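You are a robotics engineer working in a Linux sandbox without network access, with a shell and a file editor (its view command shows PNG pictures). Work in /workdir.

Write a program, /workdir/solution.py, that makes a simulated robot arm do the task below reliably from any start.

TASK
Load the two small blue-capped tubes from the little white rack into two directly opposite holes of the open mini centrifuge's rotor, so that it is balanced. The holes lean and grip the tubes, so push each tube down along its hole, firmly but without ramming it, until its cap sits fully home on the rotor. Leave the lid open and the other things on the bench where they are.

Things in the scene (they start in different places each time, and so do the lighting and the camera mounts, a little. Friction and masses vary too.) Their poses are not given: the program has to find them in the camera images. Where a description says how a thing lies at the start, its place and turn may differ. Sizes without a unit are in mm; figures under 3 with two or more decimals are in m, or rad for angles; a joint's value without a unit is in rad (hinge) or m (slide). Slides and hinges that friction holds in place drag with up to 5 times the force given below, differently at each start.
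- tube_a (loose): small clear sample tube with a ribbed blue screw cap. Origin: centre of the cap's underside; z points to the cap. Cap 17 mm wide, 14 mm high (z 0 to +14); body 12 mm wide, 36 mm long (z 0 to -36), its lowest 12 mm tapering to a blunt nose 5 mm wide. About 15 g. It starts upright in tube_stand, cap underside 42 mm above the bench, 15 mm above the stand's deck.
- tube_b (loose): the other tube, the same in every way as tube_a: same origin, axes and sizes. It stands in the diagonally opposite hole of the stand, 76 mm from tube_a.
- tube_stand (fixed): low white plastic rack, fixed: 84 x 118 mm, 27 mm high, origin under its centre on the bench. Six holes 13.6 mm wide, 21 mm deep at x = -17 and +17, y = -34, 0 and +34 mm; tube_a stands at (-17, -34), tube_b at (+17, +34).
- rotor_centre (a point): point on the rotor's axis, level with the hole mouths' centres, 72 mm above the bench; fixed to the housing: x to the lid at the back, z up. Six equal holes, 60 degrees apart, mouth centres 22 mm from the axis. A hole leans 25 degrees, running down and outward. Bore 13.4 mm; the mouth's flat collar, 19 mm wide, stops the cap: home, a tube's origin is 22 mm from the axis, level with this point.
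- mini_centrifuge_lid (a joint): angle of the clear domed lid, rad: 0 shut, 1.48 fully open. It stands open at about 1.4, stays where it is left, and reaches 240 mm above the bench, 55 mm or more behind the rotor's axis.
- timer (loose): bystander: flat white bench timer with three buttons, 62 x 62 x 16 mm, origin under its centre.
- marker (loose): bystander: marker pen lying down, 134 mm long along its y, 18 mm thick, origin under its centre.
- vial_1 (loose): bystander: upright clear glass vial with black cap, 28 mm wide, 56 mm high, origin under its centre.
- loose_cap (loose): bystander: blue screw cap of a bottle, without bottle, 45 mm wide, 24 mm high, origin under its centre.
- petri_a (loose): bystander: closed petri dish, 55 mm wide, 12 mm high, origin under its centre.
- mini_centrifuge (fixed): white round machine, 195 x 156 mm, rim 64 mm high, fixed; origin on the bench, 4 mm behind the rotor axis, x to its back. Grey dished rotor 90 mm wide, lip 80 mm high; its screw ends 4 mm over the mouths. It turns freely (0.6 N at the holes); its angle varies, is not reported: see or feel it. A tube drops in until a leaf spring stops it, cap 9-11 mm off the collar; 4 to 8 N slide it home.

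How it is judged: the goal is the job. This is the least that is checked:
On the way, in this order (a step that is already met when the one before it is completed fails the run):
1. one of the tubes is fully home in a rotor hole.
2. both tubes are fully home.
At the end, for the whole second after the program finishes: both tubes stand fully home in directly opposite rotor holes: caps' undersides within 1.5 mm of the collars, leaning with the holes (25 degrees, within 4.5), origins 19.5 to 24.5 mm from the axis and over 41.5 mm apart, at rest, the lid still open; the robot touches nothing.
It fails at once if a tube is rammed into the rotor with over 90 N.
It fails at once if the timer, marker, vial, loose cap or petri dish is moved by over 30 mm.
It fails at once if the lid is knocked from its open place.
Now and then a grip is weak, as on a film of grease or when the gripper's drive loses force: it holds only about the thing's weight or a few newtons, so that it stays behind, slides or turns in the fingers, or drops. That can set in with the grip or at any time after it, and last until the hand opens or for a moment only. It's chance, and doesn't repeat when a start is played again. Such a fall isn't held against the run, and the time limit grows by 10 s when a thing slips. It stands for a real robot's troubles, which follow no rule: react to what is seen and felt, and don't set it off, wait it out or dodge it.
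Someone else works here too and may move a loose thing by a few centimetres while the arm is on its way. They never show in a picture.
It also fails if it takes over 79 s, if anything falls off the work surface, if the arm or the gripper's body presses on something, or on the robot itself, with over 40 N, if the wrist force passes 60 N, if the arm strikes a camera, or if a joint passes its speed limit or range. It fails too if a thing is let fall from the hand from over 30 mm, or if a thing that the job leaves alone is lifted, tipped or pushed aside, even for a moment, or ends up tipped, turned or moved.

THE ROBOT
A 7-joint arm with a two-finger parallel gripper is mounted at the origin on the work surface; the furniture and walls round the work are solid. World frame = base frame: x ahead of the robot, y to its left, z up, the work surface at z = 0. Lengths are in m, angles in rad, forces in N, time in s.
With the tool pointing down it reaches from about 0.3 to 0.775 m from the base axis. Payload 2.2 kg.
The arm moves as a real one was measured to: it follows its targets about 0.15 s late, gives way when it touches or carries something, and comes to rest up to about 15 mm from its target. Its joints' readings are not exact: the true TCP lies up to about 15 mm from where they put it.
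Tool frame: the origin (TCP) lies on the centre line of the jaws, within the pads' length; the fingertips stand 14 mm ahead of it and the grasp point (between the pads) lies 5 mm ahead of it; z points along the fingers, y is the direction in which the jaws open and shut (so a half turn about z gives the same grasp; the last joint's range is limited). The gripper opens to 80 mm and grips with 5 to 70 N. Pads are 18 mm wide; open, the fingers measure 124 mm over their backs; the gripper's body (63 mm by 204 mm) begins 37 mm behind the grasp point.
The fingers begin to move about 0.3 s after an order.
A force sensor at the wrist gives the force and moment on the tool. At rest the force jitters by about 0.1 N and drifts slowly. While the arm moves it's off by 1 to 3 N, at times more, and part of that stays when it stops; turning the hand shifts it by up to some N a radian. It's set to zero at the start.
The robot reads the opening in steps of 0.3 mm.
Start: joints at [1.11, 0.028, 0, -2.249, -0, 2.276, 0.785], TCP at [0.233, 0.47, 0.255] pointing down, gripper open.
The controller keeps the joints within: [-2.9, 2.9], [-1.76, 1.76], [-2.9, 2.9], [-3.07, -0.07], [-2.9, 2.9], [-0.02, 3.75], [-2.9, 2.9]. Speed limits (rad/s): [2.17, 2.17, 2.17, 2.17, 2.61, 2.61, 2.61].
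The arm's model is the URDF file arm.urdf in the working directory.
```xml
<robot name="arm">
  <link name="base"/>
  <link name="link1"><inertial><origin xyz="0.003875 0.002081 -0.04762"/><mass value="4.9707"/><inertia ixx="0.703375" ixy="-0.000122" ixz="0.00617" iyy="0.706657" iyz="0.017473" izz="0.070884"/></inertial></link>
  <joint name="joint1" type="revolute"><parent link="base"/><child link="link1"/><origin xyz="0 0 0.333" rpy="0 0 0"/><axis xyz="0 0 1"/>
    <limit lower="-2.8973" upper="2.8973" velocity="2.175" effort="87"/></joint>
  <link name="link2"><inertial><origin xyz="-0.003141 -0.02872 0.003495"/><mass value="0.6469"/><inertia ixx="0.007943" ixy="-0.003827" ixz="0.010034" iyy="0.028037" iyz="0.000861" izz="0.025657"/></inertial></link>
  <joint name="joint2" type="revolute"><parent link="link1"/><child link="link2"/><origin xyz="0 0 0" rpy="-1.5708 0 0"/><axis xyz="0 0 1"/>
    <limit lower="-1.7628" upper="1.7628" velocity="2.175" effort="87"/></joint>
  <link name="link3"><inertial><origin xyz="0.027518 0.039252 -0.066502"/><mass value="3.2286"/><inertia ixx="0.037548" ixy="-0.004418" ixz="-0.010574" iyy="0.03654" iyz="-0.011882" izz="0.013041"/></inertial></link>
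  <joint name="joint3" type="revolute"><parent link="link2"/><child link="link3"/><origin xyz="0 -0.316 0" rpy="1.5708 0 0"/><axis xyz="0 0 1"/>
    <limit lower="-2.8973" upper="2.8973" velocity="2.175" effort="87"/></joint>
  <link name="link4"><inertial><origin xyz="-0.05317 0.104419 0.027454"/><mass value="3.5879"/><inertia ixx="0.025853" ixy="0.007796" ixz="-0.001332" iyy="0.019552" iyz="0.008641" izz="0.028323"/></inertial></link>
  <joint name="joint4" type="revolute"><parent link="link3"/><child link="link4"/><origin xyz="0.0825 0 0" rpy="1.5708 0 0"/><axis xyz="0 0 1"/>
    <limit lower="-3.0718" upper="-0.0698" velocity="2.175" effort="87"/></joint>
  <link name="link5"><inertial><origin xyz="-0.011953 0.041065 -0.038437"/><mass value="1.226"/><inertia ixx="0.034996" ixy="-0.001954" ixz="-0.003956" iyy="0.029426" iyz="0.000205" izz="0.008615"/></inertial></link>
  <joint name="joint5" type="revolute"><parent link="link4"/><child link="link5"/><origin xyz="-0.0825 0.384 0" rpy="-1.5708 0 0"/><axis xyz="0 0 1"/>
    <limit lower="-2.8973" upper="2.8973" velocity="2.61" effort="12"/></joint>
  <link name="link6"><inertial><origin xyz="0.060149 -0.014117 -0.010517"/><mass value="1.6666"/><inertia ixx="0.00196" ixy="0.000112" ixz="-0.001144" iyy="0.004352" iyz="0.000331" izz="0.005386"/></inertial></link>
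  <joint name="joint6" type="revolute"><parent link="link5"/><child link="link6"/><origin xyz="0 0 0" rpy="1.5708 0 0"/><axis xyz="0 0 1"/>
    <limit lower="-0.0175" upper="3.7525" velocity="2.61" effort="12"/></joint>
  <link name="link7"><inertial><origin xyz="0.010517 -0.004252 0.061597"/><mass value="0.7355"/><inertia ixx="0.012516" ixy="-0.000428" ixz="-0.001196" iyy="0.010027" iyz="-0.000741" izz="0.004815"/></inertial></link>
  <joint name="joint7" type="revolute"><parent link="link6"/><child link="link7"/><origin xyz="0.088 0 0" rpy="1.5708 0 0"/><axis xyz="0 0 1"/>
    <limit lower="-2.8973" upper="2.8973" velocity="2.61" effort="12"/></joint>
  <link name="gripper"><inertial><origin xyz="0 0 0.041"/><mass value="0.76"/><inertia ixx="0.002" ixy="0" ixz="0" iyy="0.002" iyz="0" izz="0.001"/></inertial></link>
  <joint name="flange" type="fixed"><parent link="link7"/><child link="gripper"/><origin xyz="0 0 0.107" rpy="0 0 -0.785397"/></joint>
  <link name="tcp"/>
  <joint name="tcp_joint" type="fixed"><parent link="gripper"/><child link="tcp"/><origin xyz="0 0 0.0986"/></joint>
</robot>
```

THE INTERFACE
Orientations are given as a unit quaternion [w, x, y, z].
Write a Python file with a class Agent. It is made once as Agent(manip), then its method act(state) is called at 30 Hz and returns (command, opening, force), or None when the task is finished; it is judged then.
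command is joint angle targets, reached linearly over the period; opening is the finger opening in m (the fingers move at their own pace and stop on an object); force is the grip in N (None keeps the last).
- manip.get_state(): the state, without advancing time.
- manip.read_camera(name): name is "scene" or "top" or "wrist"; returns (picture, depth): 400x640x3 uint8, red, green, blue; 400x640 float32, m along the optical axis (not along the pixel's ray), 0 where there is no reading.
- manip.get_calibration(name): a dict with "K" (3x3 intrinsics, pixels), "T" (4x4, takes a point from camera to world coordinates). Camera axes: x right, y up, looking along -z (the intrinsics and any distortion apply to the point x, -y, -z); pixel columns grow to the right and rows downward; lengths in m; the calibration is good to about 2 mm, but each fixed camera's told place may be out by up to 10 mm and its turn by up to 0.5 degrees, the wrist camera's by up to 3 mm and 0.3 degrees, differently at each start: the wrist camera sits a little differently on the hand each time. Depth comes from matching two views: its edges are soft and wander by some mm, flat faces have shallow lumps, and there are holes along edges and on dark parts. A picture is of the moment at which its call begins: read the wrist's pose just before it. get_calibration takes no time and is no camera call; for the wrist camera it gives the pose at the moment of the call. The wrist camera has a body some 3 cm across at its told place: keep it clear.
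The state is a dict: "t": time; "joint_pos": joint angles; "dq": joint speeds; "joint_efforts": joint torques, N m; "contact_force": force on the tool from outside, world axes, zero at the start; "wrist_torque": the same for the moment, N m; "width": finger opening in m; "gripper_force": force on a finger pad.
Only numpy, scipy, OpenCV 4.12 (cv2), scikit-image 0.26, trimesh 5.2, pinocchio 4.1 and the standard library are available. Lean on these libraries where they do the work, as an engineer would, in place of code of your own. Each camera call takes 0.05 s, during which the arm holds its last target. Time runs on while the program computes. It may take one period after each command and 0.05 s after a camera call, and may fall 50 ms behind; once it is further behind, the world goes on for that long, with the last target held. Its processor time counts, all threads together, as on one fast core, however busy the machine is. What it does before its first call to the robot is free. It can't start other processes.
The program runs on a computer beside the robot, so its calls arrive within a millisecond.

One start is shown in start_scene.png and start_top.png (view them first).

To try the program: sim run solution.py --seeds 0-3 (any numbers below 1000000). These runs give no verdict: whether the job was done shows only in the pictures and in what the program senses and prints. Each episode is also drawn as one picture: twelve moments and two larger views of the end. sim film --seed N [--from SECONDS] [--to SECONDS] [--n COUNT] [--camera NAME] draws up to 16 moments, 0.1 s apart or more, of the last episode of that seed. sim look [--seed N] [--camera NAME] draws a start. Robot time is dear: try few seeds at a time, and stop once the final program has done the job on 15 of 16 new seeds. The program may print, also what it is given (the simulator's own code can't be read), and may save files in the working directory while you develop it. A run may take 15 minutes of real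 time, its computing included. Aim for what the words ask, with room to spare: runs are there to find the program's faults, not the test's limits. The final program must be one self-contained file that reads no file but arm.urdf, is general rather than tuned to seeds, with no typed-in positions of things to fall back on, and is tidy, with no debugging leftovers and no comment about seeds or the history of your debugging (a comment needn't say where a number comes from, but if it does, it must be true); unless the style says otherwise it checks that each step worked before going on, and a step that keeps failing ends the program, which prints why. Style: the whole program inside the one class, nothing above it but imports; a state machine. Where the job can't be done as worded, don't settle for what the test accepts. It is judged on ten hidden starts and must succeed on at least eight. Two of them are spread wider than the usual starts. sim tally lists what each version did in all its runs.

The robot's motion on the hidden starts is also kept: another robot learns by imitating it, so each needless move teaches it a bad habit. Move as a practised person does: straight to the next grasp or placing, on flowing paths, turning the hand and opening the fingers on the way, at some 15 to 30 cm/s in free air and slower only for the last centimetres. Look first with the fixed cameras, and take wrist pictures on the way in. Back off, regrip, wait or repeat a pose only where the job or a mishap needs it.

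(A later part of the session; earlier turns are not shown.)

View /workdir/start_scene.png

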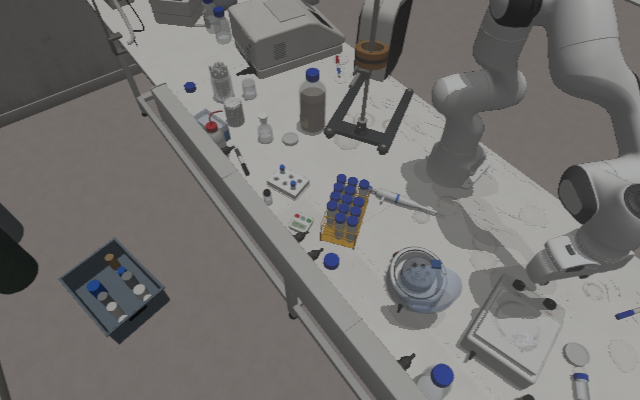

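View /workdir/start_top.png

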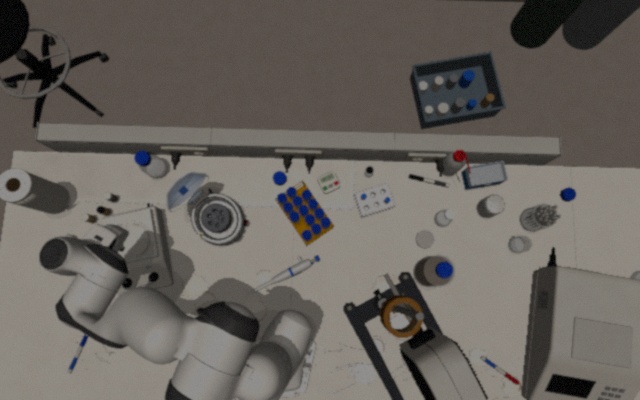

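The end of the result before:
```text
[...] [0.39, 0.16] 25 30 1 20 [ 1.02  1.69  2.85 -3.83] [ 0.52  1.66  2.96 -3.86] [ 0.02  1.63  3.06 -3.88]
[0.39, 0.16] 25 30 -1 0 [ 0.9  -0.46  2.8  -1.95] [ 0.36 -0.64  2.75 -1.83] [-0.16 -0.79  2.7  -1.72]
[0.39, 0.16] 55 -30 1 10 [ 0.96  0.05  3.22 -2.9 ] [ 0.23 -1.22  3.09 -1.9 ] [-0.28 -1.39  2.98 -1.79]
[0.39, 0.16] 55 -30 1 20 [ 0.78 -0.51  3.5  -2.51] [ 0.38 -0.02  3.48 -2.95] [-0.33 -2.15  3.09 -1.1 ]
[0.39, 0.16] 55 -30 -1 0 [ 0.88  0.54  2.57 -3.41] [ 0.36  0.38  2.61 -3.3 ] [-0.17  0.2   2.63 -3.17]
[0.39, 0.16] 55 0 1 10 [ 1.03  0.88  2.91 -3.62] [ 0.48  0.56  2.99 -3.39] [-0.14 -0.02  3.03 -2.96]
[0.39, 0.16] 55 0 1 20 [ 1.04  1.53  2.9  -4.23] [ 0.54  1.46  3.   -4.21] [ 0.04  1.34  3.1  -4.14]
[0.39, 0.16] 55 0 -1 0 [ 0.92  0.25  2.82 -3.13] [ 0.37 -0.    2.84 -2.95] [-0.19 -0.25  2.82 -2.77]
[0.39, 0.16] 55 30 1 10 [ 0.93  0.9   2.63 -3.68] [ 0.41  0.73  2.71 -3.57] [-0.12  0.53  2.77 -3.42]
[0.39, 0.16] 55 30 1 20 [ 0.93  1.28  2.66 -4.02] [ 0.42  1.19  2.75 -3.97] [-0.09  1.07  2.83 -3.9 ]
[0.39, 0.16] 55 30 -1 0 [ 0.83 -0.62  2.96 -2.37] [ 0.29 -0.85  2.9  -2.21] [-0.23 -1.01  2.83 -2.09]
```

```bash
cd /workdir; cat > dev/ctl.py <<'E'
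# offline model of the identified servo, for tuning the outer loop
from c import *
from base import Base
import pinocchio as pin, sys
class A(Base):
    def run(s): yield
a=A(None)
KQ=np.diag([40,30,50,25,35,25,10.]);DQ=np.diag([4,6,5,5,3,2,1.]);KX=np.diag([750]*3+[15.]*3);DX=np.diag([37]*3+[2.]*3)
FR=np.array([.7,1.0,.7,.85,.75,.9,.45]);BI=np.array([-.1,-1.7,.1,.9,.08,.4,0]);ARM=np.diag([.2,.3,.2,.3,.035,.035,.035])
def KD(q):
    J=pin.computeFrameJacobian(a.model,a.data,q,a.model.getFrameId('gripper'),pin.LOCAL_WORLD_ALIGNED);return KQ+J.T@KX@J,DQ+J.T@DX@J
def traj(q0,segs):
    T=a.fk(q0);Q=[q0];q=q0
    for dp,dur in segs:
        p0=T[:3,3].copy();n=int(dur*30)
        for k in range(1,n+1):
            u=k/n;T[:3,3]=p0+np.array(dp)*(3*u*u-2*u**3);q=a.ik(T,q,q0[2]);Q.append(q)
    return np.array(Q)
def run(Q,ki,kp,lam,ff,v0,fs=1,db=0):
    q=Q[0].copy();v=np.zeros(7);I=np.zeros(7);C=[Q[0]+np.linalg.solve(KD(q)[0],BI)]*4;E=[];dt=1/300
    for k in range(2,len(Q)):
        qd=.75*Q[max(k-3,0)]+.25*Q[max(k-4,0)];e=qd-q
        E.append((a.fk(q)-a.fk(qd))[:3]@[0,0,.04,1]*1000)
        K,D=KD(q);M=pin.crba(a.model,a.data,q)+ARM;vd=(Q[k]-Q[k-1])*30;ad=(Q[k]-2*Q[k-1]+Q[k-2])*900
        I+=ki*K@e/30
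        C.append(Q[k]+kp*e+np.linalg.solve(K,D@vd+M@ad+BI+I+ff*FR*np.tanh((vd+lam*e)/v0)))
        Mi=M+dt*D
        for j in range(10):
            x=len(C)-2+(j+.5)/10-2.25;i=int(x);c=C[i]+(C[i+1]-C[i])*(x-i)
            b=M@v+dt*(K@(c-q)-BI*(1+db))
            for it in range(6):
                for n in range(7):
                    r=b[n]-Mi[n]@v+Mi[n,n]*v[n];v[n]=np.sign(r)*max(abs(r)-dt*FR[n]*fs,0)/Mi[n,n]
            q=q+v*dt
    return np.linalg.norm(E,axis=1)
q0=a.ik(a.pose([.36,.0,.2,3.4,0,0]),np.array([0,0,0,-2.3,0,2.4,-2.5]),.3)
Q=traj(q0,[([.05,.2,-.06],1.3),([.002,-.002,0],.3),([0,0,0],.3),([.014,.012,-.04],1.),([0,0,0],1.)])
for p in [(0,0,0,0,.02),(0,0,0,.9,.02),(3,0,0,.9,.02),(3,.5,0,.9,.02),(2,.5,3,.9,.02),(2,.3,6,.9,.02),(1,.3,5,.9,.02),(2,0,5,.9,.02),(2,0,3,.9,.01),(1.5,0,10,.8,.02)]:
    o=[]
    for fs,db in((1,0),(.8,.3),(1.25,-.3)):
        E=run(Q,*p,fs,db);o.append(np.round([E[:42].max(),E[42],E[58],E[60:90].max(),E[95],E[100:].max()],1))
    print(p,*o)
E
python dev/ctl.py
cat > dev/he.py <<'E'
from c import *
from base import Base
class A(Base):
    def run(s): yield
a=A(None)
def he(st,z,c):
    P=cloud(z,c,np.linalg.inv(a.fk(st['joint_pos']))@c['T'])[(z>0)&(z<.13)]*1000;o=np.zeros(3);h=st['width']*500
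    for tol in(4,3,1.5,1):
        x,y,zz=(P+o).T;d=abs(y)-h
        m=(abs(zz+4)<tol)&(abs(x)<4)&(d>2.5)&(d<6);o[2]-=np.median(zz[m]+4)
        m2=(abs(x-8.8)<tol)&(abs(zz-2)<4)&(d>3)&(d<10);o[0]-=np.median(x[m2]-8.8)
        m3=(abs(x-1)<5)&(zz>-14)&(zz<-7);r=y+np.sign(y)*zz*.6;o[1]-=(np.median(r[m3&(y>0)])+np.median(r[m3&(y<0)]))/2
    print(o.round(2),m.sum(),m2.sum(),m3.sum(),round(h*2,1),np.round(np.median(abs(r[m3]))-h,2))
    return o
print(np.mean([he(d['state'],*d['wrist'][1:]) for d in (pickle.load(open(f,'rb')) for f in sorted(glob.glob('data/start*')))],0))
for f in sorted(glob.glob('data/p1_*')):
    print(f)
    for tag,st,i,z,c in pickle.load(open(f,'rb'))[1][:10]:
        he(st,z,c)
        P=cloud(z,c);B=P[(z>0)&(abs(P[...,2])<.02)];A_=np.c_[B[:,:2]-a.fk(st['joint_pos'])[:2,3],np.ones(len(B))];k=np.ones(len(B),bool)
        for tol in(.006,.003,.002,.001):w=np.linalg.lstsq(A_[k],B[k,2],rcond=None)[0];k=abs(A_@w-B[:,2])<tol
        print('                                              ',tag,w,k.mean())
E
python dev/he.py
```

```text
(0, 0, 0, 0, 0.02) [7.1 5.6 6.5 7.2 6.3 6.3] [5.4 4.2 5.1 5.7 4.9 4.9] [9.5 7.6 8.3 9.2 8.3 8.3]
(0, 0, 0, 0.9, 0.02) [2.7 0.6 0.9 1.5 1.2 1.2] [2.8 2.3 1.8 2.2 2.1 2.1] [3.5 2.1 2.8 3.8 2.8 2.8]
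(3, 0, 0, 0.9, 0.02) [2.7 0.8 1.3 2.2 0.3 0.3] [3.1 0.7 1.8 2.8 0.6 0.6] [3.5 1.1 1.2 1.7 0.2 0.2]
(3, 0.5, 0, 0.9, 0.02) [2.7 0.5 0.9 1.4 0.6 0.6] [3.4 0.5 0.6 1.5 0.5 0.5] [3.4 1.1 1.4 2.2 0.6 0.6]
(2, 0.5, 3, 0.9, 0.02) [2.6 0.3 0.6 1.1 0.3 0.3] [3.1 0.5 0.7 1.3 0.4 0.4] [3.4 0.4 1.3 1.4 0.4 0.4]
(2, 0.3, 6, 0.9, 0.02) [2.6 0.3 0.7 1.1 0.2 0.2] [2.9 0.2 1.  1.4 0.2 0.2] [3.4 0.5 1.2 1.4 0.2 0.2]
(1, 0.3, 5, 0.9, 0.02) [2.6 0.3 0.6 1.1 0.4 0.4] [2.6 0.5 0.9 1.3 0.4 0.4] [3.4 0.6 1.4 1.7 0.4 0.4]
(2, 0, 5, 0.9, 0.02) [2.7 0.6 0.6 1.2 0.4 0.4] [2.8 0.5 1.1 1.5 0.3 0.3] [3.5 0.7 0.8 1.4 0.4 0.4]
(2, 0, 3, 0.9, 0.01) [2.7 0.7 0.7 1.3 0.5 0.5] [2.9 0.5 0.6 1.1 0.5 0.5] [3.5 0.8 0.6 1.4 0.6 0.6]
(1.5, 0, 10, 0.8, 0.02) [2.9 0.5 0.6 1.2 0.2 0.2] [2.4 0.2 1.2 1.3 0.4 0.4] [3.9 0.6 1.  1.4 0.4 0.4]
[-1.26 -1.53 -2.98] 387 653 1665 80.6 5.25
[-0.71 -1.9   1.78] 400 699 1744 80.6 4.53
[ 2.5  -1.06 -1.09] 398 618 1647 80.6 5.03
[ 1.14  1.06 -0.18] 354 719 1701 80.6 4.88
[-0.31  0.09  0.12] 422 690 1771 80.6 4.82
[-0.45 -0.97 -3.15] 323 656 1611 80.6 4.94
[-0.25 -1.09  0.4 ] 364 646 1713 80.6 5.06
[ 1.18 -2.14  0.74] 329 721 1630 80.6 4.73
[ 0.2296 -0.9422 -0.5452]
data/p1_1845751.pkl
[ 1.21  1.03 -0.19] 389 744 1677 80.0 5.0
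                                               far [ 0.0261 -0.0037  0.0049] 0.7328420313831654
[ 1.06  1.03 -0.16] 378 733 1688 80.0 4.94
                                               mid [ 0.0267 -0.0014  0.0058] 0.7710099424385138
[ 1.14  1.12 -0.21] 425 762 1653 80.0 5.05
                                               mid2 [ 0.0267 -0.0017  0.006 ] 0.7670206750172356
[ 1.08  1.09 -0.15] 432 764 1731 80.0 4.95
                                               back [ 0.0236 -0.0076  0.0055] 0.8124391036050665
[ 1.13  1.1  -0.17] 442 761 1668 80.0 5.03
                                               front [0.027  0.0012 0.0058] 0.8029562589419197
[ 1.02  1.12 -0.2 ] 409 759 1098 17.1 4.95
                                               front17 [0.0264 0.0008 0.0055] 0.8177875852822257
[ 1.18  1.06 -0.23] 404 658 951 0.3 5.02
                                               shut [ 0.0265 -0.0022  0.0057] 0.7335167867787362
[ 1.11  1.05 -0.25] 394 719 1336 40.0 4.9
                                               tubes [ 0.0082 -0.0264  0.0066] 0.7079889621298502
[ 1.07  1.01 -0.14] 312 683 1296 40.0 4.98
                                               tubes2 [ 0.0088 -0.0256  0.0063] 0.7232848630148886
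[ 1.15  1.08 -0.22] 372 721 1298 40.0 4.99
                                               step [ 0.0091 -0.0256  0.0063] 0.7290122958848543
data/p1_1897459.pkl
[ 1.13 -2.12  0.61] 385 642 1662 80.0 4.83
                                               far [ 0.0282 -0.003   0.0066] 0.7362742219612448
[ 1.24 -2.1   0.62] 378 665 1653 80.0 4.82
                                               mid [ 0.0274 -0.0001  0.0073] 0.8003610757243007
[ 1.16 -2.13  0.62] 389 671 1629 80.0 4.8
                                               mid2 [ 0.0275 -0.0002  0.0074] 0.7916875899702052
[ 1.17 -2.14  0.55] 418 821 1687 80.0 4.74
                                               back [ 0.0217 -0.0084  0.0078] 0.8039505509271702
[ 1.17 -2.14  0.57] 420 791 1676 80.0 4.76
                                               front [0.0281 0.0005 0.007 ] 0.8113205913922648
[ 1.29 -1.88  0.48] 454 827 1112 17.1 4.78
                                               front17 [0.0277 0.0007 0.0067] 0.8245578748193507
[ 1.21 -2.12  0.59] 358 791 950 0.3 4.95
                                               shut [ 0.0282 -0.0021  0.0073] 0.7337191352039035
[ 1.07 -2.07  0.6 ] 347 734 1347 40.0 4.87
                                               tubes [ 0.0078 -0.0286  0.0079] 0.7360433976515828
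[ 1.04 -2.05  0.52] 391 681 1334 40.0 4.81
                                               tubes2 [ 0.0086 -0.0277  0.0073] 0.7825152196566665
[ 1.12 -2.12  0.56] 358 756 1364 40.0 4.84
                                               step [ 0.0089 -0.0276  0.0073] 0.7864442228916968
```

```bash
cd /workdir; cat > solution.py <<'E'
import itertools

import cv2
import numpy as np
import pinocchio as pin
from scipy.interpolate import BSpline
from scipy.ndimage import uniform_filter1d
from scipy.optimize import least_squares


class Agent:
    """Loads two tubes into opposite holes of the centrifuge's rotor."""

    UP = np.array([0.0, 0.0, 1.0])
    PERIOD = 1 / 30

    CAP_RADIUS, CAP_HEIGHT, BODY_LENGTH = 0.0085, 0.014, 0.036
    RACKED_HEIGHT, TUBE_SPACING = 0.042, 0.076
    MOUTH_HEIGHT, MOUTH_RADIUS, LEAN = 0.072, 0.022, np.radians(25)

    JOINT_STIFFNESS = np.diag([40.0, 30, 50, 25, 35, 25, 10])
    JOINT_DAMPING = np.diag([4.0, 6, 5, 5, 3, 2, 1])
    FLANGE_STIFFNESS = np.diag([750.0, 750, 750, 15, 15, 15])
    FLANGE_DAMPING = np.diag([37.0, 37, 37, 2, 2, 2])
    MOTOR_INERTIA = np.diag([0.2, 0.3, 0.2, 0.3, 0.035, 0.035, 0.035])
    FRICTION = np.array([0.6, 0.9, 0.55, 0.75, 0.68, 0.8, 0.4])
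    SAG = np.array([-0.1, -1.7, 0.1, 0.9, 0.08, 0.4, 0.0])
    DELAY = 0.075

    CRUISE, CREEP, ACCELERATION, TURN_RATE = 0.28, 0.05, 0.7, 1.4
    OPEN_PICK, OPEN_RELEASE, GRIP = 0.038, 0.027, 50.0
    GRIP_HEIGHT = 0.014
    GRIP_TILTS = np.radians([-13, 25])
    HOVER = 0.043
    PUSH = 16.0

    def __init__(self, manip):
        self.manip = manip
        cv2.setNumThreads(1)
        self.model = pin.buildModelFromUrdf("arm.urdf")
        self.data = self.model.createData()
        self.tcp, self.flange = (self.model.getFrameId(name) for name in ("tcp", "gripper"))
        self.joint_offset = np.zeros(7)
        self.integral = np.zeros(7)
        self.velocity = np.zeros(7)
        self.opening = 0.08
        self.loaded = 0
        self.hole_angle = None
        self.rotor_views = 0
        self.states = {"SURVEY": self.survey, "REACH": self.reach, "GRASP": self.grasp, "CARRY": self.carry,
                       "INSERT": self.insert, "RELEASE": self.release, "WITHDRAW": self.withdraw}
        self.step = self.survey()

    def act(self, state):
        self.sensed = state
        while True:
            try:
                return next(self.step), self.opening, self.GRIP
            except StopIteration as end:
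                if end.value not in self.states:
                    return None
                self.step = self.states[end.value]()

    # States

    def survey(self):
        self.target = self.sensed["joint_pos"].copy()
        self.history = [(self.sensed["t"], self.target)]
        self.calibrate_wrist()
        self.map_bench()
        self.postures = self.plan_loading([self.lid_angle])[1]
        yield self.drive(self.target)
        return "REACH"

    def reach(self):
        self.opening = self.OPEN_PICK
        self.tube = self.tubes[self.loaded]
        grip = self.nominal_grip(self.GRIP_TILTS[self.loaded])
        goal = self.plan_pick(grip, self.tube)

        def watch(gone, left):
            view = self.look()
            if left > 0.25:
                if self.find_rotor(view):
                    self.choose_holes()
                return
            seen = self.find_racked(view, self.tube)
            if seen is not None:
                self.tube = seen
                self.goal = self.align(self.goal, grip, (seen, self.UP))

        def wanted(gone, left):
            return 0.008 < left < 0.16 or (left > 0.25 and self.hole_angle is None and self.in_view(self.rotor, 70))

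        leave = self.way_out() if self.loaded else []
        yield from self.travel(goal, leave, [0.06 * self.UP, 0.03 * self.UP], watch, wanted, over=True)
        return "GRASP"

    def grasp(self):
        self.opening = 0.0
        yield from self.hold(0.4)
        yield from self.hold(1.0, lambda: self.sensed["gripper_force"] > 0.8 * self.GRIP, stiff=False)
        tool = self.pose(self.sensed["joint_pos"])
        origin = tool.actInv(self.tube) * [1, 0, 1]
        self.held = origin, self.unit(tool.rotation[2] * [1, 0, 1])
        self.look()
        return "CARRY"

    def carry(self):
        self.rotor_views = 0

        def watch(gone, left):
            known = self.hole_angle is not None
            view = self.look()
            if left < 0.2 and self.find_rotor(view):
                if not known:
                    self.choose_holes()
                self.goal = self.over_hole(self.HOVER)

        def wanted(gone, left):
            return 0.04 < gone < 0.12 or (left < 0.2 and self.in_view(self.rotor, 50))

        yield from self.travel(self.over_hole(self.HOVER), [0.03 * self.UP, 0.06 * self.UP], self.way_out()[::-1],
                               watch, wanted, over=True)
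        return "INSERT"

    def insert(self):
        mouth, axis = self.hole()
        rest = self.sensed["contact_force"].copy()
        start = self.pose(self.target)
        depth = push = 0.0
        for tick in range(120):
            depth = min(depth + self.CREEP * self.PERIOD * min(1, (tick + 1) / 5), self.HOVER + 0.001)
            force = (self.sensed["contact_force"] - rest) @ axis
            if depth > self.HOVER - 0.008:
                push += 25 * self.PERIOD
            if force > self.PUSH or push > 25:
                break
            q = self.solve(pin.SE3(start.rotation, start.translation - depth * axis), self.target)[0]
            yield self.drive(q, force=-push * axis, stiff=depth < 0.015)
        self.look()
        return "RELEASE"

    def release(self):
        self.opening = self.OPEN_RELEASE
        yield from self.hold(1.0, lambda: self.sensed["width"] > self.OPEN_RELEASE - 0.002, stiff=False)
        self.look()
        self.exit = self.way_out()
        self.loaded += 1
        return "REACH" if self.loaded < 2 else "WITHDRAW"

    def withdraw(self):
        tool = self.pose(self.target)
        goal = self.solve(pin.SE3(tool.rotation, tool.translation + self.way_out()[-1]), self.target)[0]
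        yield from self.travel(goal, self.way_out()[:1], [])
        self.look()
        return "DONE"

    # Planning

    def nominal_grip(self, tilt):
        axis = -np.array([np.sin(tilt), 0.0, np.cos(tilt)])
        return np.array([0, 0, 0.005]) - self.GRIP_HEIGHT * axis, axis

    def hole(self, angle=None):
        if angle is None:
            angle = (self.lid_angle if self.hole_angle is None else self.hole_angle) + np.pi * self.loaded
        outward = self.heading(angle)
        return self.rotor + self.MOUTH_RADIUS * outward, np.cos(self.LEAN) * self.UP - np.sin(self.LEAN) * outward

    def over_hole(self, height):
        mouth, axis = self.hole()
        return self.align(self.postures[self.loaded], self.held, (mouth + height * axis, axis))

    def way_out(self):
        away = -self.heading(self.lid_angle)
        return [0.025 * self.UP + 0.003 * away, 0.06 * self.UP + 0.025 * away]

    def choose_holes(self):
        angles = self.hole_angle + np.arange(6) * np.pi / 3
        self.hole_angle, self.postures = self.plan_loading(angles[np.cos(angles - self.lid_angle) > 0.7])

    def plan_loading(self, angles):
        plans = []
        for angle, last_joint in itertools.product(angles, (-2.5, 2.7)):
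            pair = [self.plan_insertion(self.nominal_grip(tilt), angle + turn, last_joint)
                    for tilt, turn in zip(self.GRIP_TILTS, (0, np.pi))]
            plans.append((pair[0][0] + pair[1][0], angle, [pair[0][1], pair[1][1]]))
        return min(plans, key=lambda plan: plan[0])[1:]

    def plan_insertion(self, grip, angle, last_joint):
        mouth, axis = self.hole(angle)
        easy = self.easy_posture(mouth, last_joint)
        back, side = self.heading(self.lid_angle), self.heading(self.lid_angle + np.pi / 2)
        turn = np.linspace(0, 2 * np.pi, 48, endpoint=False)[:, None]
        lid = self.rotor + (0.07 - 0.015 * np.cos(turn)) * back + 0.075 * np.sin(turn) * side \
            + (0.088 + 0.08 * np.cos(turn)) * self.UP
        best = np.inf, easy
        for swing in np.radians(np.arange(-24, 25, 6)):
            tool = self.tool_for(grip, (mouth, axis), self.lid_angle + np.pi + swing)
            if (self.pose(easy).rotation.T @ tool.rotation)[0, 0] < 0.7:
                continue
            room = self.hand_room(tool, np.vstack([lid - lift * axis for lift in (0, 0.02, self.HOVER)]))
            if room < 0:
                continue
            q, miss = self.solve(tool, easy, margin=0.1)
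            cost = np.sum((q - easy)[:6] ** 2) + (max(0, 0.018 - room) / 0.008) ** 2 + swing ** 2 + 1e3 * miss
            if cost < best[0]:
                best = cost, q
        return best

    def plan_pick(self, grip, origin):
        near = self.obstacles[np.linalg.norm(self.obstacles[:, :2] - origin[:2], axis=1) < 0.35]
        options = []
        for last_joint in np.arange(-2.6, 2.7, 0.26):
            easy = self.easy_posture(origin, last_joint)
            x_axis = self.pose(easy).rotation[:, 0]
            tool = self.tool_for(grip, (origin, self.UP), np.arctan2(x_axis[1], x_axis[0]))
            q, miss = self.solve(tool, easy, margin=0.2)
            room = min(self.hand_room(tool, near), self.arm_room(q, near).min())
            effort = np.sum((q - self.target) ** 2) + np.sum((q - self.postures[self.loaded]) ** 2)
            options.append((effort + 2 * np.sum((q - easy) ** 2) + (max(0, 0.04 - room) / 0.006) ** 2 + 1e3 * miss, q))
        return min(options, key=lambda option: option[0])[1]

    def easy_posture(self, point, last_joint):
        bearing = np.arctan2(point[1], point[0])
        down = pin.SE3(pin.rpy.rpyToMatrix(np.pi, 0, bearing), point)
        q = self.solve(down, np.array([bearing, 0.3, 0, -2.3, 0, 2.6, np.pi / 4]))[0]
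        return np.r_[q[:6], last_joint]

    def tool_for(self, grip, place, yaw):
        (origin, axis), (point, direction) = grip, place
        jaws = self.unit(np.cross(self.heading(yaw), direction))
        across = self.unit(np.array([0, 1, 0]) - axis[1] * axis)
        rotation = np.c_[direction, jaws, np.cross(direction, jaws)] @ np.array([axis, across, np.cross(axis, across)])
        return pin.SE3(rotation, point - rotation @ origin)

    def align(self, q, grip, place):
        rotation = self.pose(q).rotation
        rotation = pin.Quaternion.FromTwoVectors(rotation @ grip[1], place[1]).matrix() @ rotation
        return self.solve(pin.SE3(rotation, place[0] - rotation @ grip[0]), q, margin=0.06)[0]

    @staticmethod
    def hand_room(tool, points):
        p = (points - tool.translation) @ tool.rotation
        body = np.abs(p - [0, 0, -0.065]) - [0.0315, 0.102, 0.034]
        body = np.linalg.norm(np.maximum(body, 0), axis=1) + np.minimum(body.max(axis=1), 0)
        wrist = np.linalg.norm(p - np.clip(p, [0, 0, -0.26], [0, 0, -0.11]), axis=1) - 0.045
        camera = np.linalg.norm(p - np.clip(p, [0, 0, -0.085], [0.083, 0, -0.078]), axis=1) - 0.022
        return min(body.min(), wrist.min(), camera.min())

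    def arm_room(self, q, points):
        pin.forwardKinematics(self.model, self.data, q + self.joint_offset)
        joints = [np.zeros(3)] + [self.data.oMi[n].translation for n in (2, 3, 4, 5, 7)]
        room = np.full(len(points), np.inf)
        for a, b in itertools.pairwise(joints):
            along = np.clip((points - a) @ (b - a) / np.sum((b - a) ** 2), 0, 1)
            room = np.minimum(room, np.linalg.norm(points - a - along[:, None] * (b - a), axis=1) - 0.07)
        return room

    # Motion

    def pose(self, q):
        pin.framesForwardKinematics(self.model, self.data, q + self.joint_offset)
        return self.data.oMf[self.tcp].copy()

    def jacobian(self, q, frame):
        return pin.computeFrameJacobian(self.model, self.data, q + self.joint_offset, frame, pin.LOCAL_WORLD_ALIGNED)

    def solve(self, tool, q, margin=0.05):
        low, high = self.model.lowerPositionLimit + margin, self.model.upperPositionLimit - margin
        q = np.clip(q, low, high)
        free = np.ones(7)
        for _ in range(20):
            now = self.pose(q)
            error = np.concatenate([tool.translation - now.translation, pin.log3(tool.rotation @ now.rotation.T)])
            if error @ error < 1e-10:
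                break
            jacobian = self.jacobian(q, self.tcp) * free
            step = jacobian.T @ np.linalg.solve(jacobian @ jacobian.T + 1e-5 * np.eye(6), error)
            wanted = q + step * min(1, 0.3 / np.abs(step).max())
            q = np.minimum(np.maximum(wanted, low), high)
            free *= q == wanted
        return q, np.linalg.norm(error)

    def drive(self, q, force=np.zeros(3), stiff=True, lead=0.0):
        state = self.manip.get_state()
        due = state["t"] + self.PERIOD
        dt = due - self.history[-1][0]
        velocity = (q - self.target) / dt
        acceleration = np.clip((velocity - self.velocity) / dt, -4, 4)
        self.target, self.velocity = q, velocity
        self.history = self.history[-7:] + [(due, q)]
        times, targets = zip(*self.history)
        expected = [np.interp(state["t"] - self.DELAY, times, joint) for joint in np.transpose(targets)]
        error = (expected - state["joint_pos"]) * stiff
        flange = self.jacobian(q, self.flange)
        stiffness = self.JOINT_STIFFNESS + flange.T @ self.FLANGE_STIFFNESS @ flange
        damping = self.JOINT_DAMPING + flange.T @ self.FLANGE_DAMPING @ flange
        self.integral = np.clip(self.integral + 2 * self.PERIOD * stiffness @ error, -2 * self.FRICTION, 2 * self.FRICTION)
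        torque = ((pin.crba(self.model, self.data, q) + self.MOTOR_INERTIA) @ acceleration + damping @ velocity
                  + self.FRICTION * np.tanh((velocity + 6 * error) / 0.02) + self.SAG + self.integral
                  + self.jacobian(q, self.tcp)[:3].T @ force)
        command = q + lead * velocity + 0.3 * error + np.linalg.solve(stiffness, torque)
        return np.clip(command, self.model.lowerPositionLimit + 0.015, self.model.upperPositionLimit - 0.015)

    def hold(self, seconds, until=lambda: False, **how):
        end = self.sensed["t"] + seconds
        while self.sensed["t"] < end and not until():
            yield self.drive(self.target, **how)

    def route(self, goal, leave, arrive, over):
        a, b = self.pose(self.target).translation, self.pose(goal).translation
        first, last = [a] + [a + step for step in leave], [b + step for step in arrive] + [b]
        shares = (0, 0.25, 0.75, 1)[not leave:] if over else ()
        high = [np.r_[(first[-1] + share * (last[0] - first[-1]))[:2], 0.215] for share in shares]
        corners = np.array(first + high + last)
        degree = min(3, len(corners) - 1)
        knots = np.r_[[0] * degree, np.linspace(0, 1, len(corners) - degree + 1), [1] * degree]
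        points = BSpline(knots, corners, degree)(np.linspace(0, 1, 300))
        gone = np.r_[0, np.cumsum(np.linalg.norm(np.diff(points, axis=0), axis=1) + 1e-9)]
        left = gone[-1] - gone
        begin, end = (0.05 * bool(leave), gone[-1] - 0.04) if over else (0, gone[-1])
        turn = np.clip((gone - begin) / (end - begin), 0, 1)
        turn = turn ** 2 * (3 - 2 * turn)
        bend = np.linalg.norm(np.gradient(np.gradient(points, gone, axis=0), gone, axis=0), axis=1)
        limit = np.min([np.full_like(gone, self.CRUISE), self.CREEP + 3 * np.maximum(left - 0.01, 0),
                        np.sqrt(1.5 * self.ACCELERATION / (bend + 1e-6)),
                        self.TURN_RATE / (np.abs(goal - self.target).max() * np.gradient(turn, gone) + 1e-6)], axis=0)
        limit[[0, -1]] = 0
        speed = np.sqrt(np.min(limit ** 2 + 2 * self.ACCELERATION * np.abs(gone - gone[:, None]), axis=1))
        times = np.r_[0, np.cumsum(2 * np.diff(gone) / (speed[1:] + speed[:-1]))]
        clock = np.arange(0, times[-1] + 0.16, 0.005)
        progress = uniform_filter1d(np.interp(clock - 0.075, times, gone), 31, mode="nearest")
        return clock, [np.interp(progress, gone, column) for column in (gone, left, turn, *points.T)]

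    def travel(self, goal, leave, arrive, watch=None, wanted=lambda gone, left: False, over=False):
        clock, columns = self.route(goal, leave, arrive, over)
        start, offset = self.target, self.joint_offset
        end = self.pose(goal).translation
        self.goal = eased = aim = goal
        begun = looked = self.manip.get_state()["t"]
        while True:
            now = self.manip.get_state()["t"]
            elapsed = now + self.PERIOD - begun
            gone, left, turn, *point = (np.interp(elapsed, clock, column) for column in columns)
            dt = min(now + self.PERIOD - self.history[-1][0], 0.09)
            change = (self.goal - eased) * (1 - np.exp(-12 * dt))
            eased = eased + change * min(1, 0.6 * dt / (np.abs(change).max() + 1e-9))
            aim = aim + (eased - aim) * (1 - np.exp(-12 * dt))
            drift = offset - self.joint_offset
            posture = start + turn * (aim - start) + drift
            point = point + turn * (self.pose(aim + drift).translation - end)
            q = self.solve(pin.SE3(self.pose(posture).rotation, point), posture)[0] - drift
            picture = now - looked > 0.22 and elapsed < clock[-1] - 0.2 and wanted(gone, left)
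            yield self.drive(q, lead=0.025 * picture)
            if picture:
                looked = self.sensed["t"]
                watch(gone, left)
            elif elapsed >= clock[-1] and np.abs(self.goal - aim).max() < 0.002:
                return

    # Perception

    @staticmethod
    def unit(vector):
        return vector / np.linalg.norm(vector)

    @staticmethod
    def heading(angle):
        return np.array([np.cos(angle), np.sin(angle), 0.0])

    @staticmethod
    def pixel_rays(intrinsics):
        rows, columns = np.mgrid[:400, :640]
        rays = np.dstack([columns, rows, np.ones_like(rows)]) @ np.linalg.inv(intrinsics).T
        return (rays * [1, -1, -1]).astype(np.float32)

    @staticmethod
    def cloud(rays, depth, camera):
        depth = np.where(depth > 0, depth, np.float32(np.nan))
        return cv2.transform(rays * depth[..., None], camera.homogeneous[:3])

    def bench_plane(self, points, about):
        points = points.reshape(-1, 3) - [*about[:2], 0]
        points = points[(np.abs(points[:, 2]) < 0.035) & (np.hypot(*points[:, :2].T) < 0.7)]
        if len(points) < 200:
            return np.zeros(3), 0.0
        design = np.c_[points[:, :2], np.ones(len(points))]
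        plane = np.array([0, 0, np.median(points[:, 2])])
        for _ in range(6):
            off = np.abs(design @ plane - points[:, 2])
            flat = off < 2.5 * np.median(off)
            plane = np.linalg.lstsq(design[flat], points[flat, 2], rcond=None)[0]
        return np.array([-plane[1], plane[0], 0]), plane[2]

    @staticmethod
    def blue_blobs(picture):
        mask = cv2.inRange(cv2.cvtColor(picture, cv2.COLOR_RGB2HSV), (98, 105, 30), (122, 255, 255))
        count, labels, stats, centres = cv2.connectedComponentsWithStats(mask)
        return labels, [(n, stats[n, cv2.CC_STAT_AREA], centres[n]) for n in range(1, count) if stats[n, 4] > 6]

    @staticmethod
    def at_height(pixel, intrinsics, camera, height):
        ray = camera.rotation @ (np.linalg.solve(intrinsics, [*pixel, 1]) * [1, -1, -1])
        depth = (height - camera.translation[2]) / ray[2]
        return camera.translation + depth * ray, depth

    def racked_caps(self, picture, intrinsics, camera):
        caps = []
        for _, area, pixel in self.blue_blobs(picture)[1]:
            centre, depth = self.at_height(pixel, intrinsics, camera, self.RACKED_HEIGHT + self.CAP_HEIGHT / 2)
            size = area * (depth / intrinsics[0, 0]) ** 2 / (np.pi * self.CAP_RADIUS ** 2)
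            caps.append((centre - self.CAP_HEIGHT / 2 * self.UP, size))
        return caps

    def map_bench(self):
        calibration = self.manip.get_calibration("top")
        picture, depth = self.manip.read_camera("top")
        rays, camera = self.pixel_rays(calibration["K"]), pin.SE3(calibration["T"])
        tilt, height = self.bench_plane(self.cloud(rays[::4, ::4], depth[::4, ::4], camera), camera.translation)
        camera = pin.SE3(pin.exp3(tilt) @ camera.rotation, camera.translation - height * self.UP)
        points = self.cloud(rays, depth, camera).reshape(-1, 3)
        points = points[(np.abs(points[:, :2]).max(axis=1) < 0.799) & (points[:, 2] > -0.03)]
        cell = 0.004
        heights = np.full((400, 400), -1, np.float32)
        np.maximum.at(heights, tuple(((points[:, :2] + 0.8) / cell).astype(int).T), points[:, 2])
        radius = np.hypot(*np.mgrid[-28:29, -28:29]) * cell
        score = 0
        for inner, outer, low, high in ((0, 0.04, 0.06, 0.09), (0.05, 0.075, 0.03, 0.072), (0.095, 0.11, -0.02, 0.02)):
            ring = np.float32((radius >= inner) & (radius < outer))
            score = score + cv2.filter2D(np.float32((heights > low) & (heights < high)), -1, ring / ring.sum())
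        self.rotor = np.r_[(np.argwhere(score > score.max() - 0.15).mean(axis=0) + 0.5) * cell - 0.8, self.MOUTH_HEIGHT]
        around = points - self.rotor
        lid = around[(np.hypot(*around[:, :2].T) < 0.125) & (np.abs(points[:, 2] - 0.215) < 0.035), :2]
        normal = np.linalg.eigh(np.cov(lid.T))[1][:, 0]
        back = self.unit(lid.mean(axis=0))
        back = back + normal * np.sign(normal @ back)
        self.lid_angle = np.arctan2(back[1], back[0])
        caps = [origin for origin, size in self.racked_caps(picture, calibration["K"], camera)
                if 0.35 < size < 1.8 and 0.28 < np.hypot(*origin[:2]) < 0.78]
        pairs = []
        for a, b in itertools.combinations(caps, 2):
            misfit = abs(np.linalg.norm(a - b) - self.TUBE_SPACING)
            if misfit < 0.05:
                deck = points[np.linalg.norm(points[:, :2] - (a + b)[:2] / 2, axis=1) < 0.025, 2]
                if len(deck) and abs(np.median(deck) - 0.027) < 0.014:
                    pairs.append((misfit, [a, b]))
        self.tubes = sorted(min(pairs, key=lambda pair: pair[0])[1], key=lambda p: np.linalg.norm(p - self.rotor))
        tall = np.unique(np.round(points[points[:, 2] > 0.06] / 0.015), axis=0) * 0.015
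        hand = self.pose(self.target).act(np.array([0, 0, -0.1]))
        self.obstacles = tall[(self.arm_room(self.target, tall) > 0.08) & (np.linalg.norm(tall - hand, axis=1) > 0.15)]

    def calibrate_wrist(self):
        calibration = self.manip.get_calibration("wrist")
        self.intrinsics = calibration["K"]
        self.mount = self.pose(self.sensed["joint_pos"]).actInv(pin.SE3(calibration["T"]))
        depth = self.manip.read_camera("wrist")[1]
        self.rays = self.pixel_rays(self.intrinsics)
        fingers = self.cloud(self.rays, depth, self.mount)[(depth > 0) & (depth < 0.13)]
        shift = np.zeros(3)
        for band in (0.004, 0.003, 0.0015, 0.001):
            x, y, z = (fingers + shift).T
            inward = np.abs(y) - self.sensed["width"] / 2
            pad_back = (np.abs(z + 0.004) < band) & (np.abs(x) < 0.004) & (np.abs(inward - 0.004) < 0.002)
            pad_side = (np.abs(x - 0.0088) < band) & (np.abs(z - 0.002) < 0.004) & (np.abs(inward - 0.0065) < 0.0035)
            shank = (np.abs(x - 0.001) < 0.005) & (np.abs(z + 0.0105) < 0.0035)
            middle = np.mean([np.median((y + 0.6 * side * z)[shank & (y * side > 0)]) for side in (1, -1)])
            shift -= [np.median(x[pad_side]) - 0.0088, middle, np.median(z[pad_back]) + 0.004]
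        self.mount.translation += shift
        self.level(self.sensed["joint_pos"], depth)

    def level(self, q, depth):
        tool = self.pose(q)
        tilt, height = self.bench_plane(self.cloud(self.rays[::8, ::8], depth[::8, ::8], tool * self.mount),
                                        tool.translation)
        self.joint_offset = self.joint_offset + np.linalg.pinv(self.jacobian(q, self.tcp)) @ np.r_[0, 0, -height, tilt]

    def look(self):
        q = self.manip.get_state()["joint_pos"]
        picture, depth = self.manip.read_camera("wrist")
        self.level(q, depth)
        camera = self.pose(q) * self.mount
        return {"picture": picture, "depth": depth, "camera": camera, "tool": self.pose(q),
                "points": self.cloud(self.rays, depth, camera)}

    def in_view(self, point, border):
        seen = self.intrinsics @ ((self.pose(self.sensed["joint_pos"]) * self.mount).actInv(point) * [1, -1, -1])
        return seen[2] > 0 and np.all(np.abs(seen[:2] / seen[2] - [320, 200]) < np.array([320, 200]) - border)

    def find_racked(self, view, near):
        caps = [origin for origin, size in self.racked_caps(view["picture"], self.intrinsics, view["camera"])
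                if 1.0 < size < 2.2 and np.linalg.norm(origin - near) < 0.035]
        return min(caps, key=lambda origin: np.linalg.norm(origin - near), default=None)

    def find_rotor(self, view):
        slope = np.tan(self.LEAN)
        stride = 2 if view["camera"].translation[2] < 0.28 else 1
        points = view["points"][::stride, ::stride].reshape(-1, 3)
        points = points[(np.abs(points[:, 2] - 0.055) < 0.03)]
        points = points[np.hypot(*(points[:, :2] - self.rotor[:2]).T) < 0.07]
        lip = points[points[:, 2] > 0.073]
        if len(lip) < 200:
            return False
        centre = self.rotor.copy()
        centre[:2] = least_squares(lambda c: np.hypot(*(lip[::4, :2] - c).T) - 0.038, centre[:2],
                                   loss="soft_l1", f_scale=0.004, max_nfev=10).x
        for band in (0.004, 0.002, 0.001, 0.001):
            p = points - centre
            radius = np.hypot(*p[:, :2].T)
            above = p[:, 2] - slope * (radius - self.MOUTH_RADIUS) + 0.0017
            dish = (np.abs(radius - 0.036) < 0.004) & (np.abs(above) < band)
            if dish.sum() < 150:
                return False
            design = np.c_[-slope * p[dish, :2] / radius[dish, None], np.ones(dish.sum())]
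            centre += np.linalg.lstsq(design, above[dish], rcond=None)[0]
        sectors = np.histogram(np.arctan2(p[dish, 1], p[dish, 0]), 12, (-np.pi, np.pi))[0]
        if np.sum(sectors > 5) < 8:
            return False
        angles = np.radians(np.arange(0, 360, 3))
        radii = np.linspace(-0.004, 0.004, 5)[:, None, None]
        ring = centre + (self.MOUTH_RADIUS + radii) * np.c_[np.cos(angles), np.sin(angles), 0 * angles] + slope * radii * self.UP
        seen = ((ring - view["camera"].translation) @ view["camera"].rotation * [1, -1, -1]) @ self.intrinsics.T
        depth = cv2.remap(view["depth"], np.float32(seen[..., :2] / seen[..., 2:]), None, cv2.INTER_NEAREST)
        sunk = depth - seen[..., 2]
        clear = sunk > -0.002
        phase = 6 * np.broadcast_to(angles, sunk.shape)[clear]
        wave = np.linalg.lstsq(np.c_[np.cos(phase), np.sin(phase), np.ones(len(phase))],
                               np.minimum(sunk[clear], 0.006), rcond=None)[0]
        if clear.mean() < 0.3 or np.hypot(*wave[:2]) < 0.001:
            return False
        angle = np.arctan2(wave[1], wave[0]) / 6
        self.rotor_views += 1
        self.rotor += (centre - self.rotor) / min(self.rotor_views, 1.6)
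        if self.hole_angle is None:
            self.hole_angle = angle
        self.hole_angle += ((angle - self.hole_angle + np.pi / 6) % (np.pi / 3) - np.pi / 6) / min(self.rotor_views, 2.5)
        return True
E
cat > dev/wrap.py <<'E'

import pickle as _pk, time as _tm, traceback as _tb
np.set_printoptions(precision=4,suppress=True,linewidth=170)
_A=Agent
class _M:
    def __init__(s,m,a): s.m=m;s.a=a
    def get_state(s): return s.m.get_state()
    def get_calibration(s,n): return s.m.get_calibration(n)
    def read_camera(s,n):
        st=s.m.get_state();c=s.m.get_calibration(n);r=s.m.read_camera(n)
        s.a._pics.append(dict(cam=n,name=s.a._name,st=st,c=c,i=r[0],z=r[1],**{k:(np.array(v) if isinstance(v,np.ndarray) else v) for k,v in s.a.__dict__.items() if k in('joint_offset','rotor','hole_angle','held','loaded','tube','lid_angle')}));return r
class Agent(_A):
    def __init__(s,m):
        s._pics=[];s._log=[];s._name='SURVEY';s._txt=[]
        super().__init__(_M(m,s))
        for k,f in list(s.states.items()): s.states[k]=(lambda k=k,f=f:(s._enter(k),f())[1])
    def _enter(s,k):
        s._name=k;s._say(k,'w %.1f gf %.0f'%(s.sensed['width']*1e3,s.sensed['gripper_force']),s.sensed['joint_pos'].round(2));print('%s@%.1f'%(k,s.sensed['t']),end=' ')
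    def _say(s,*a): s._txt.append('%.2f '%s.sensed['t']+' '.join(str(x) for x in a))
    def act(s,st):
        t0=_tm.process_time()
        try: r=super().act(st)
        except Exception: _tb.print_exc();print(_tb.format_exc());r=None
        if r is None:
            key=str(int(abs(s.manip.get_calibration('top')['T'][0,3])*1e7));print('key',key,'t',st['t'])
            _pk.dump(dict(log=s._log,pics=s._pics,mount=s.mount.homogeneous),open('/workdir/data/run_%s.pkl'%key,'wb'));open('/workdir/data/run_%s.txt'%key,'w').write('\n'.join(s._txt)+'\n')
        else: s._log.append(dict(name=s._name,st=st,due=s.history[-1][0],q=s.target.copy(),cmd=r[0],off=s.joint_offset.copy(),cpu=_tm.process_time()-t0,held=getattr(s,'held',None),hole=s.hole()))
        return r
def _spy(n,extra):
    f=getattr(_A,n)
    def g(s,*a,**k):
        t0=_tm.process_time();r=f(s,*a,**k);s._say('  ',n,'%.0fms'%((_tm.process_time()-t0)*1e3),r,*extra(s));return r
    setattr(Agent,n,g)
for _n,_e in dict(find_rotor=lambda s:(s.rotor,s.hole_angle and round(np.degrees(s.hole_angle),1)),find_racked=lambda s:(),plan_loading=lambda s:(np.degrees(s.lid_angle),),plan_pick=lambda s:(),map_bench=lambda s:(s.rotor,),fit_tube=lambda s:(),find_held=lambda s:(),seat_gap=lambda s:(),find_loose=lambda s:(),find_stray=lambda s:()).items():
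    if hasattr(_A,_n): _spy(_n,_e)
E
cat > dev/run.sh <<'E'
cd /workdir; cat solution.py dev/wrap.py $2 > dev/r.py; sim run dev/r.py --seeds $1
E
cat > dev/off.py <<'E'
import sys;sys.path.insert(0,'.')
from c import *
from solution import Agent
import time,pinocchio as pin
class M:
    def __init__(s,d): s.d=d
    def get_state(s): return s.d['state']
    def get_calibration(s,n): return s.d[n][2]
    def read_camera(s,n): return s.d[n][:2]
if __name__=='__main__':
  for f in sorted(glob.glob('data/start*')):
    d=pickle.load(open(f,'rb'));a=Agent(M(d));t=time.process_time();a.act(d['state']);t1=time.process_time();a.act(d['state']);t2=time.process_time()
    print(f[11:18],round(t1-t,3),round(t2-t1,3),a.rotor,np.degrees(a.lid_angle).round(),a.tubes,len(a.obstacles),'\n  pick',a.goal.round(2))
    for psi in(-30,-15,0,15):
        t=time.process_time();a.hole_angle=a.lid_angle+np.radians(psi);a.choose_holes()
        print('   ',psi,np.degrees(a.hole_angle-a.lid_angle).round(),*[q.round(2) for q in a.postures],[round(a.plan_insertion(a.nominal_grip(a.GRIP_TILTS[k]),a.hole_angle+np.pi*k,-2.5 if a.postures[0][6]<0 else 2.7)[0],2) for k in(0,1)],round(time.process_time()-t,3))
E
OPENBLAS_NUM_THREADS=1 python dev/off.py
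```

```text
1632612 0.425 0.097 [0.3936 0.2616 0.072 ] 33.0 [array([ 0.4202, -0.3   ,  0.042 ]), array([ 0.4474, -0.371 ,  0.042 ])] 4211 
  pick [-0.89  0.43  0.23 -2.28  0.22  2.64 -1.31]
    -30 -30.0 [ 0.99  0.28 -0.4  -2.54 -0.35  2.95 -1.79] [ 0.51  0.21  0.11 -2.57  0.33  2.84 -2.43] [np.float64(0.53), np.float64(0.36)] 0.124
    -15 -15.0 [ 0.82  0.27 -0.23 -2.57 -0.1   3.05 -2.02] [ 0.48  0.21  0.11 -2.55  0.25  2.79 -2.57] [np.float64(0.26), np.float64(1.07)] 0.116
    0 0.0 [ 0.63  0.26 -0.03 -2.57  0.03  3.07 -2.36] [ 0.63  0.21 -0.04 -2.55  0.    2.79 -2.34] [np.float64(0.12), np.float64(1.6)] 0.071
    15 15.0 [ 0.44  0.26  0.16 -2.57  0.15  3.05 -2.7 ] [ 0.78  0.22 -0.19 -2.56 -0.24  2.79 -2.11] [np.float64(0.24), np.float64(1.1)] 0.121
1692725 0.379 0.096 [0.4175 0.184  0.072 ] 37.0 [array([ 0.4102, -0.2125,  0.042 ]), array([ 0.3669, -0.2759,  0.042 ])] 4312 
  pick [-0.76  0.34  0.24 -2.43  0.21  2.64 -1.55]
    -30 -30.0 [ 0.78  0.24 -0.38 -2.6  -0.37  3.03 -2.02] [ 0.27  0.18  0.16 -2.6   0.32  2.8  -2.67] [np.float64(0.52), np.float64(0.38)] 0.147
    -15 -15.0 [ 0.51  0.23 -0.09 -2.62 -0.04  3.08 -2.33] [ 0.23  0.18  0.17 -2.59  0.21  2.76 -2.8 ] [np.float64(0.17), np.float64(1.1)] 0.136
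    0 0.0 [ 0.34  0.23  0.08 -2.63  0.    3.08 -2.7 ] [ 0.4   0.18  0.01 -2.6  -0.02  2.8  -2.57] [np.float64(0.15), np.float64(1.6)] 0.083
    15 15.0 [-0.11  0.26  0.5  -2.6   0.06  3.01 -2.8 ] [ 0.56  0.18 -0.16 -2.61 -0.29  2.84 -2.32] [np.float64(0.64), np.float64(1.09)] 0.134
1743535 0.384 0.097 [0.4401 0.2595 0.072 ] 37.0 [array([ 0.3468, -0.2516,  0.042 ]), array([ 0.3594, -0.3274,  0.042 ])] 4409 
  pick [-0.8   0.29  0.15 -2.49  0.1   2.6  -1.95]
    -30 -30.0 [ 0.85  0.34 -0.31 -2.42 -0.27  2.93 -1.98] [ 0.36  0.29  0.17 -2.43  0.33  2.75 -2.67] [np.float64(0.38), np.float64(0.3)] 0.135
    -15 -15.0 [ 0.71  0.33 -0.17 -2.44 -0.13  2.99 -2.23] [ 0.41  0.29  0.11 -2.42  0.18  2.72 -2.65] [np.float64(0.2), np.float64(1.04)] 0.121
    0 0.0 [ 0.51  0.33  0.03 -2.45  0.05  3.   -2.51] [ 0.55  0.28 -0.02 -2.42 -0.01  2.73 -2.46] [np.float64(0.13), np.float64(1.6)] 0.061
    15 15.0 [ 0.34  0.33  0.2  -2.43  0.21  2.96 -2.77] [ 0.69  0.29 -0.15 -2.44 -0.21  2.76 -2.26] [np.float64(0.23), np.float64(1.05)] 0.112
1845751 0.447 0.088 [0.4415 0.2247 0.072 ] 50.0 [array([ 0.5017, -0.3314,  0.042 ]), array([ 0.453 , -0.3898,  0.042 ])] 4334 
  pick [-0.75  0.54  0.16 -2.15  0.13  2.9   0.08]
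    -30 -30.0 [ 0.69  0.31 -0.23 -2.49 -0.26  3.02 -2.29] [ 0.29  0.26  0.16 -2.46  0.22  2.72 -2.77] [np.float64(0.31), np.float64(0.34)] 0.148
    -15 -15.0 [ 0.48  0.3  -0.01 -2.5  -0.07  3.04 -2.59] [ 0.35  0.26  0.1  -2.46  0.09  2.72 -2.75] [np.float64(0.14), np.float64(1.14)] 0.135
    0 0.0 [ 0.2   0.31  0.26 -2.49  0.01  3.   -2.8 ] [ 0.41  0.26  0.05 -2.47 -0.05  2.75 -2.73] [np.float64(0.26), np.float64(1.6)] 0.082
    15 15.0 [-0.11  0.35  0.55 -2.45  0.09  2.88 -2.8 ] [ 0.55  0.25 -0.09 -2.5  -0.26  2.82 -2.53] [np.float64(0.74), np.float64(1.05)] 0.132
1848894 0.44 0.095 [0.3974 0.2626 0.072 ] 51.0 [array([ 0.3496, -0.2252,  0.042 ]), array([ 0.327 , -0.2976,  0.042 ])] 4290 
  pick [-0.76  0.26  0.16 -2.53  0.1   2.61 -1.96]
    -30 -30.0 [ 0.88  0.28 -0.3  -2.54 -0.31  3.02 -2.16] [ 0.42  0.22  0.16 -2.53  0.27  2.76 -2.71] [np.float64(0.4), np.float64(0.36)] 0.144
    -15 -15.0 [ 0.66  0.27 -0.07 -2.56 -0.1   3.06 -2.47] [ 0.48  0.22  0.09 -2.53  0.11  2.75 -2.68] [np.float64(0.15), np.float64(1.14)] 0.131
    0 0.0 [ 0.45  0.27  0.14 -2.56  0.01  3.05 -2.8 ] [ 0.55  0.22  0.03 -2.53 -0.04  2.77 -2.65] [np.float64(0.18), np.float64(1.6)] 0.081
    15 15.0 [ 0.05  0.3   0.52 -2.52  0.2   2.93 -2.8 ] [ 0.7   0.22 -0.13 -2.55 -0.28  2.83 -2.42] [np.float64(0.69), np.float64(1.07)] 0.129
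1875854 0.417 0.096 [0.3974 0.1953 0.072 ] 30.0 [array([ 0.3762, -0.2848,  0.042 ]), array([ 0.3912, -0.3588,  0.042 ])] 4229 
  pick [-0.92  0.36  0.23 -2.4   0.2   2.63 -1.54]
    -30 -30.0 [ 0.89  0.22 -0.45 -2.63 -0.44  3.   -1.79] [ 0.35  0.15  0.14 -2.65  0.37  2.85 -2.54] [np.float64(0.67), np.float64(0.41)] 0.076
    -15 -15.0 [ 0.69  0.21 -0.22 -2.66 -0.11  3.09 -2.1 ] [ 0.32  0.15  0.14 -2.64  0.27  2.81 -2.67] [np.float64(0.26), np.float64(1.1)] 0.06
    0 0.0 [ 0.44  0.21  0.03 -2.67  0.06  3.1  -2.47] [ 0.48  0.15 -0.02 -2.65 -0.    2.82 -2.41] [np.float64(0.12), np.float64(1.6)] 0.036
    15 15.0 [ 0.19  0.21  0.28 -2.66  0.17  3.08 -2.8 ] [ 0.64  0.15 -0.19 -2.65 -0.3   2.83 -2.14] [np.float64(0.34), np.float64(1.12)] 0.058
1891384 0.245 0.05 [0.398 0.158 0.072] 43.0 [array([ 0.5378, -0.3106,  0.042 ]), array([ 0.5019, -0.3771,  0.042 ])] 4475 
  pick [-0.68  0.58  0.15 -2.08  0.12  2.86  0.09]
    -30 -30.0 [ 0.75  0.2  -0.41 -2.69 -0.42  3.1  -2.13] [ 0.07  0.13  0.3  -2.68  0.29  2.81 -2.8 ] [np.float64(0.61), np.float64(0.51)] 0.077
    -15 -15.0 [ 0.44  0.19 -0.07 -2.72 -0.11  3.13 -2.52] [ 0.25  0.13  0.12 -2.68  0.15  2.81 -2.77] [np.float64(0.15), np.float64(1.17)] 0.075
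    0 0.0 [ 0.14  0.19  0.2  -2.72 -0.2   3.14 -2.8 ] [ 0.32  0.13  0.04 -2.69 -0.03  2.83 -2.71] [np.float64(0.31), np.float64(1.6)] 0.049
    15 15.0 [-0.46  0.26  0.76 -2.69 -0.14  3.02 -2.8 ] [ 0.49  0.13 -0.14 -2.71 -0.36  2.9  -2.42] [np.float64(1.43), np.float64(1.12)] 0.078
1897459 0.243 0.052 [0.4184 0.2504 0.072 ] 41.0 [array([ 0.477 , -0.3105,  0.042 ]), array([ 0.429 , -0.3683,  0.042 ])] 4312 
  pick [-0.84  0.51  0.24 -2.17  0.24  2.72 -0.81]
    -30 -30.0 [ 0.86  0.3  -0.32 -2.5  -0.3   2.98 -2.03] [ 0.33  0.24  0.2  -2.5   0.35  2.76 -2.77] [np.float64(0.42), np.float64(0.34)] 0.069
    -15 -15.0 [ 0.65  0.29 -0.1  -2.52 -0.03  3.03 -2.29] [ 0.39  0.24  0.14 -2.49  0.2   2.73 -2.74] [np.float64(0.18), np.float64(1.06)] 0.066
    0 0.0 [ 0.5   0.28  0.04 -2.53 -0.02  3.04 -2.64] [ 0.53  0.24  0.   -2.5  -0.02  2.76 -2.53] [np.float64(0.14), np.float64(1.6)] 0.038
    15 15.0 [ 0.19  0.3   0.35 -2.51  0.13  2.98 -2.8 ] [ 0.68  0.24 -0.14 -2.51 -0.24  2.8  -2.31] [np.float64(0.37), np.float64(1.07)] 0.06
/workdir/solution.py:290: RuntimeWarning: divide by zero encountered in divide
  velocity = (q - self.target) / dt
/workdir/solution.py:301: RuntimeWarning: invalid value encountered in matmul
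  torque = ((pin.crba(self.model, self.data, q) + self.MOTOR_INERTIA) @ acceleration + damping @ velocity
/workdir/solution.py:304: RuntimeWarning: invalid value encountered in multiply
  command = q + lead * velocity + 0.3 * error + np.linalg.solve(stiffness, torque)
```

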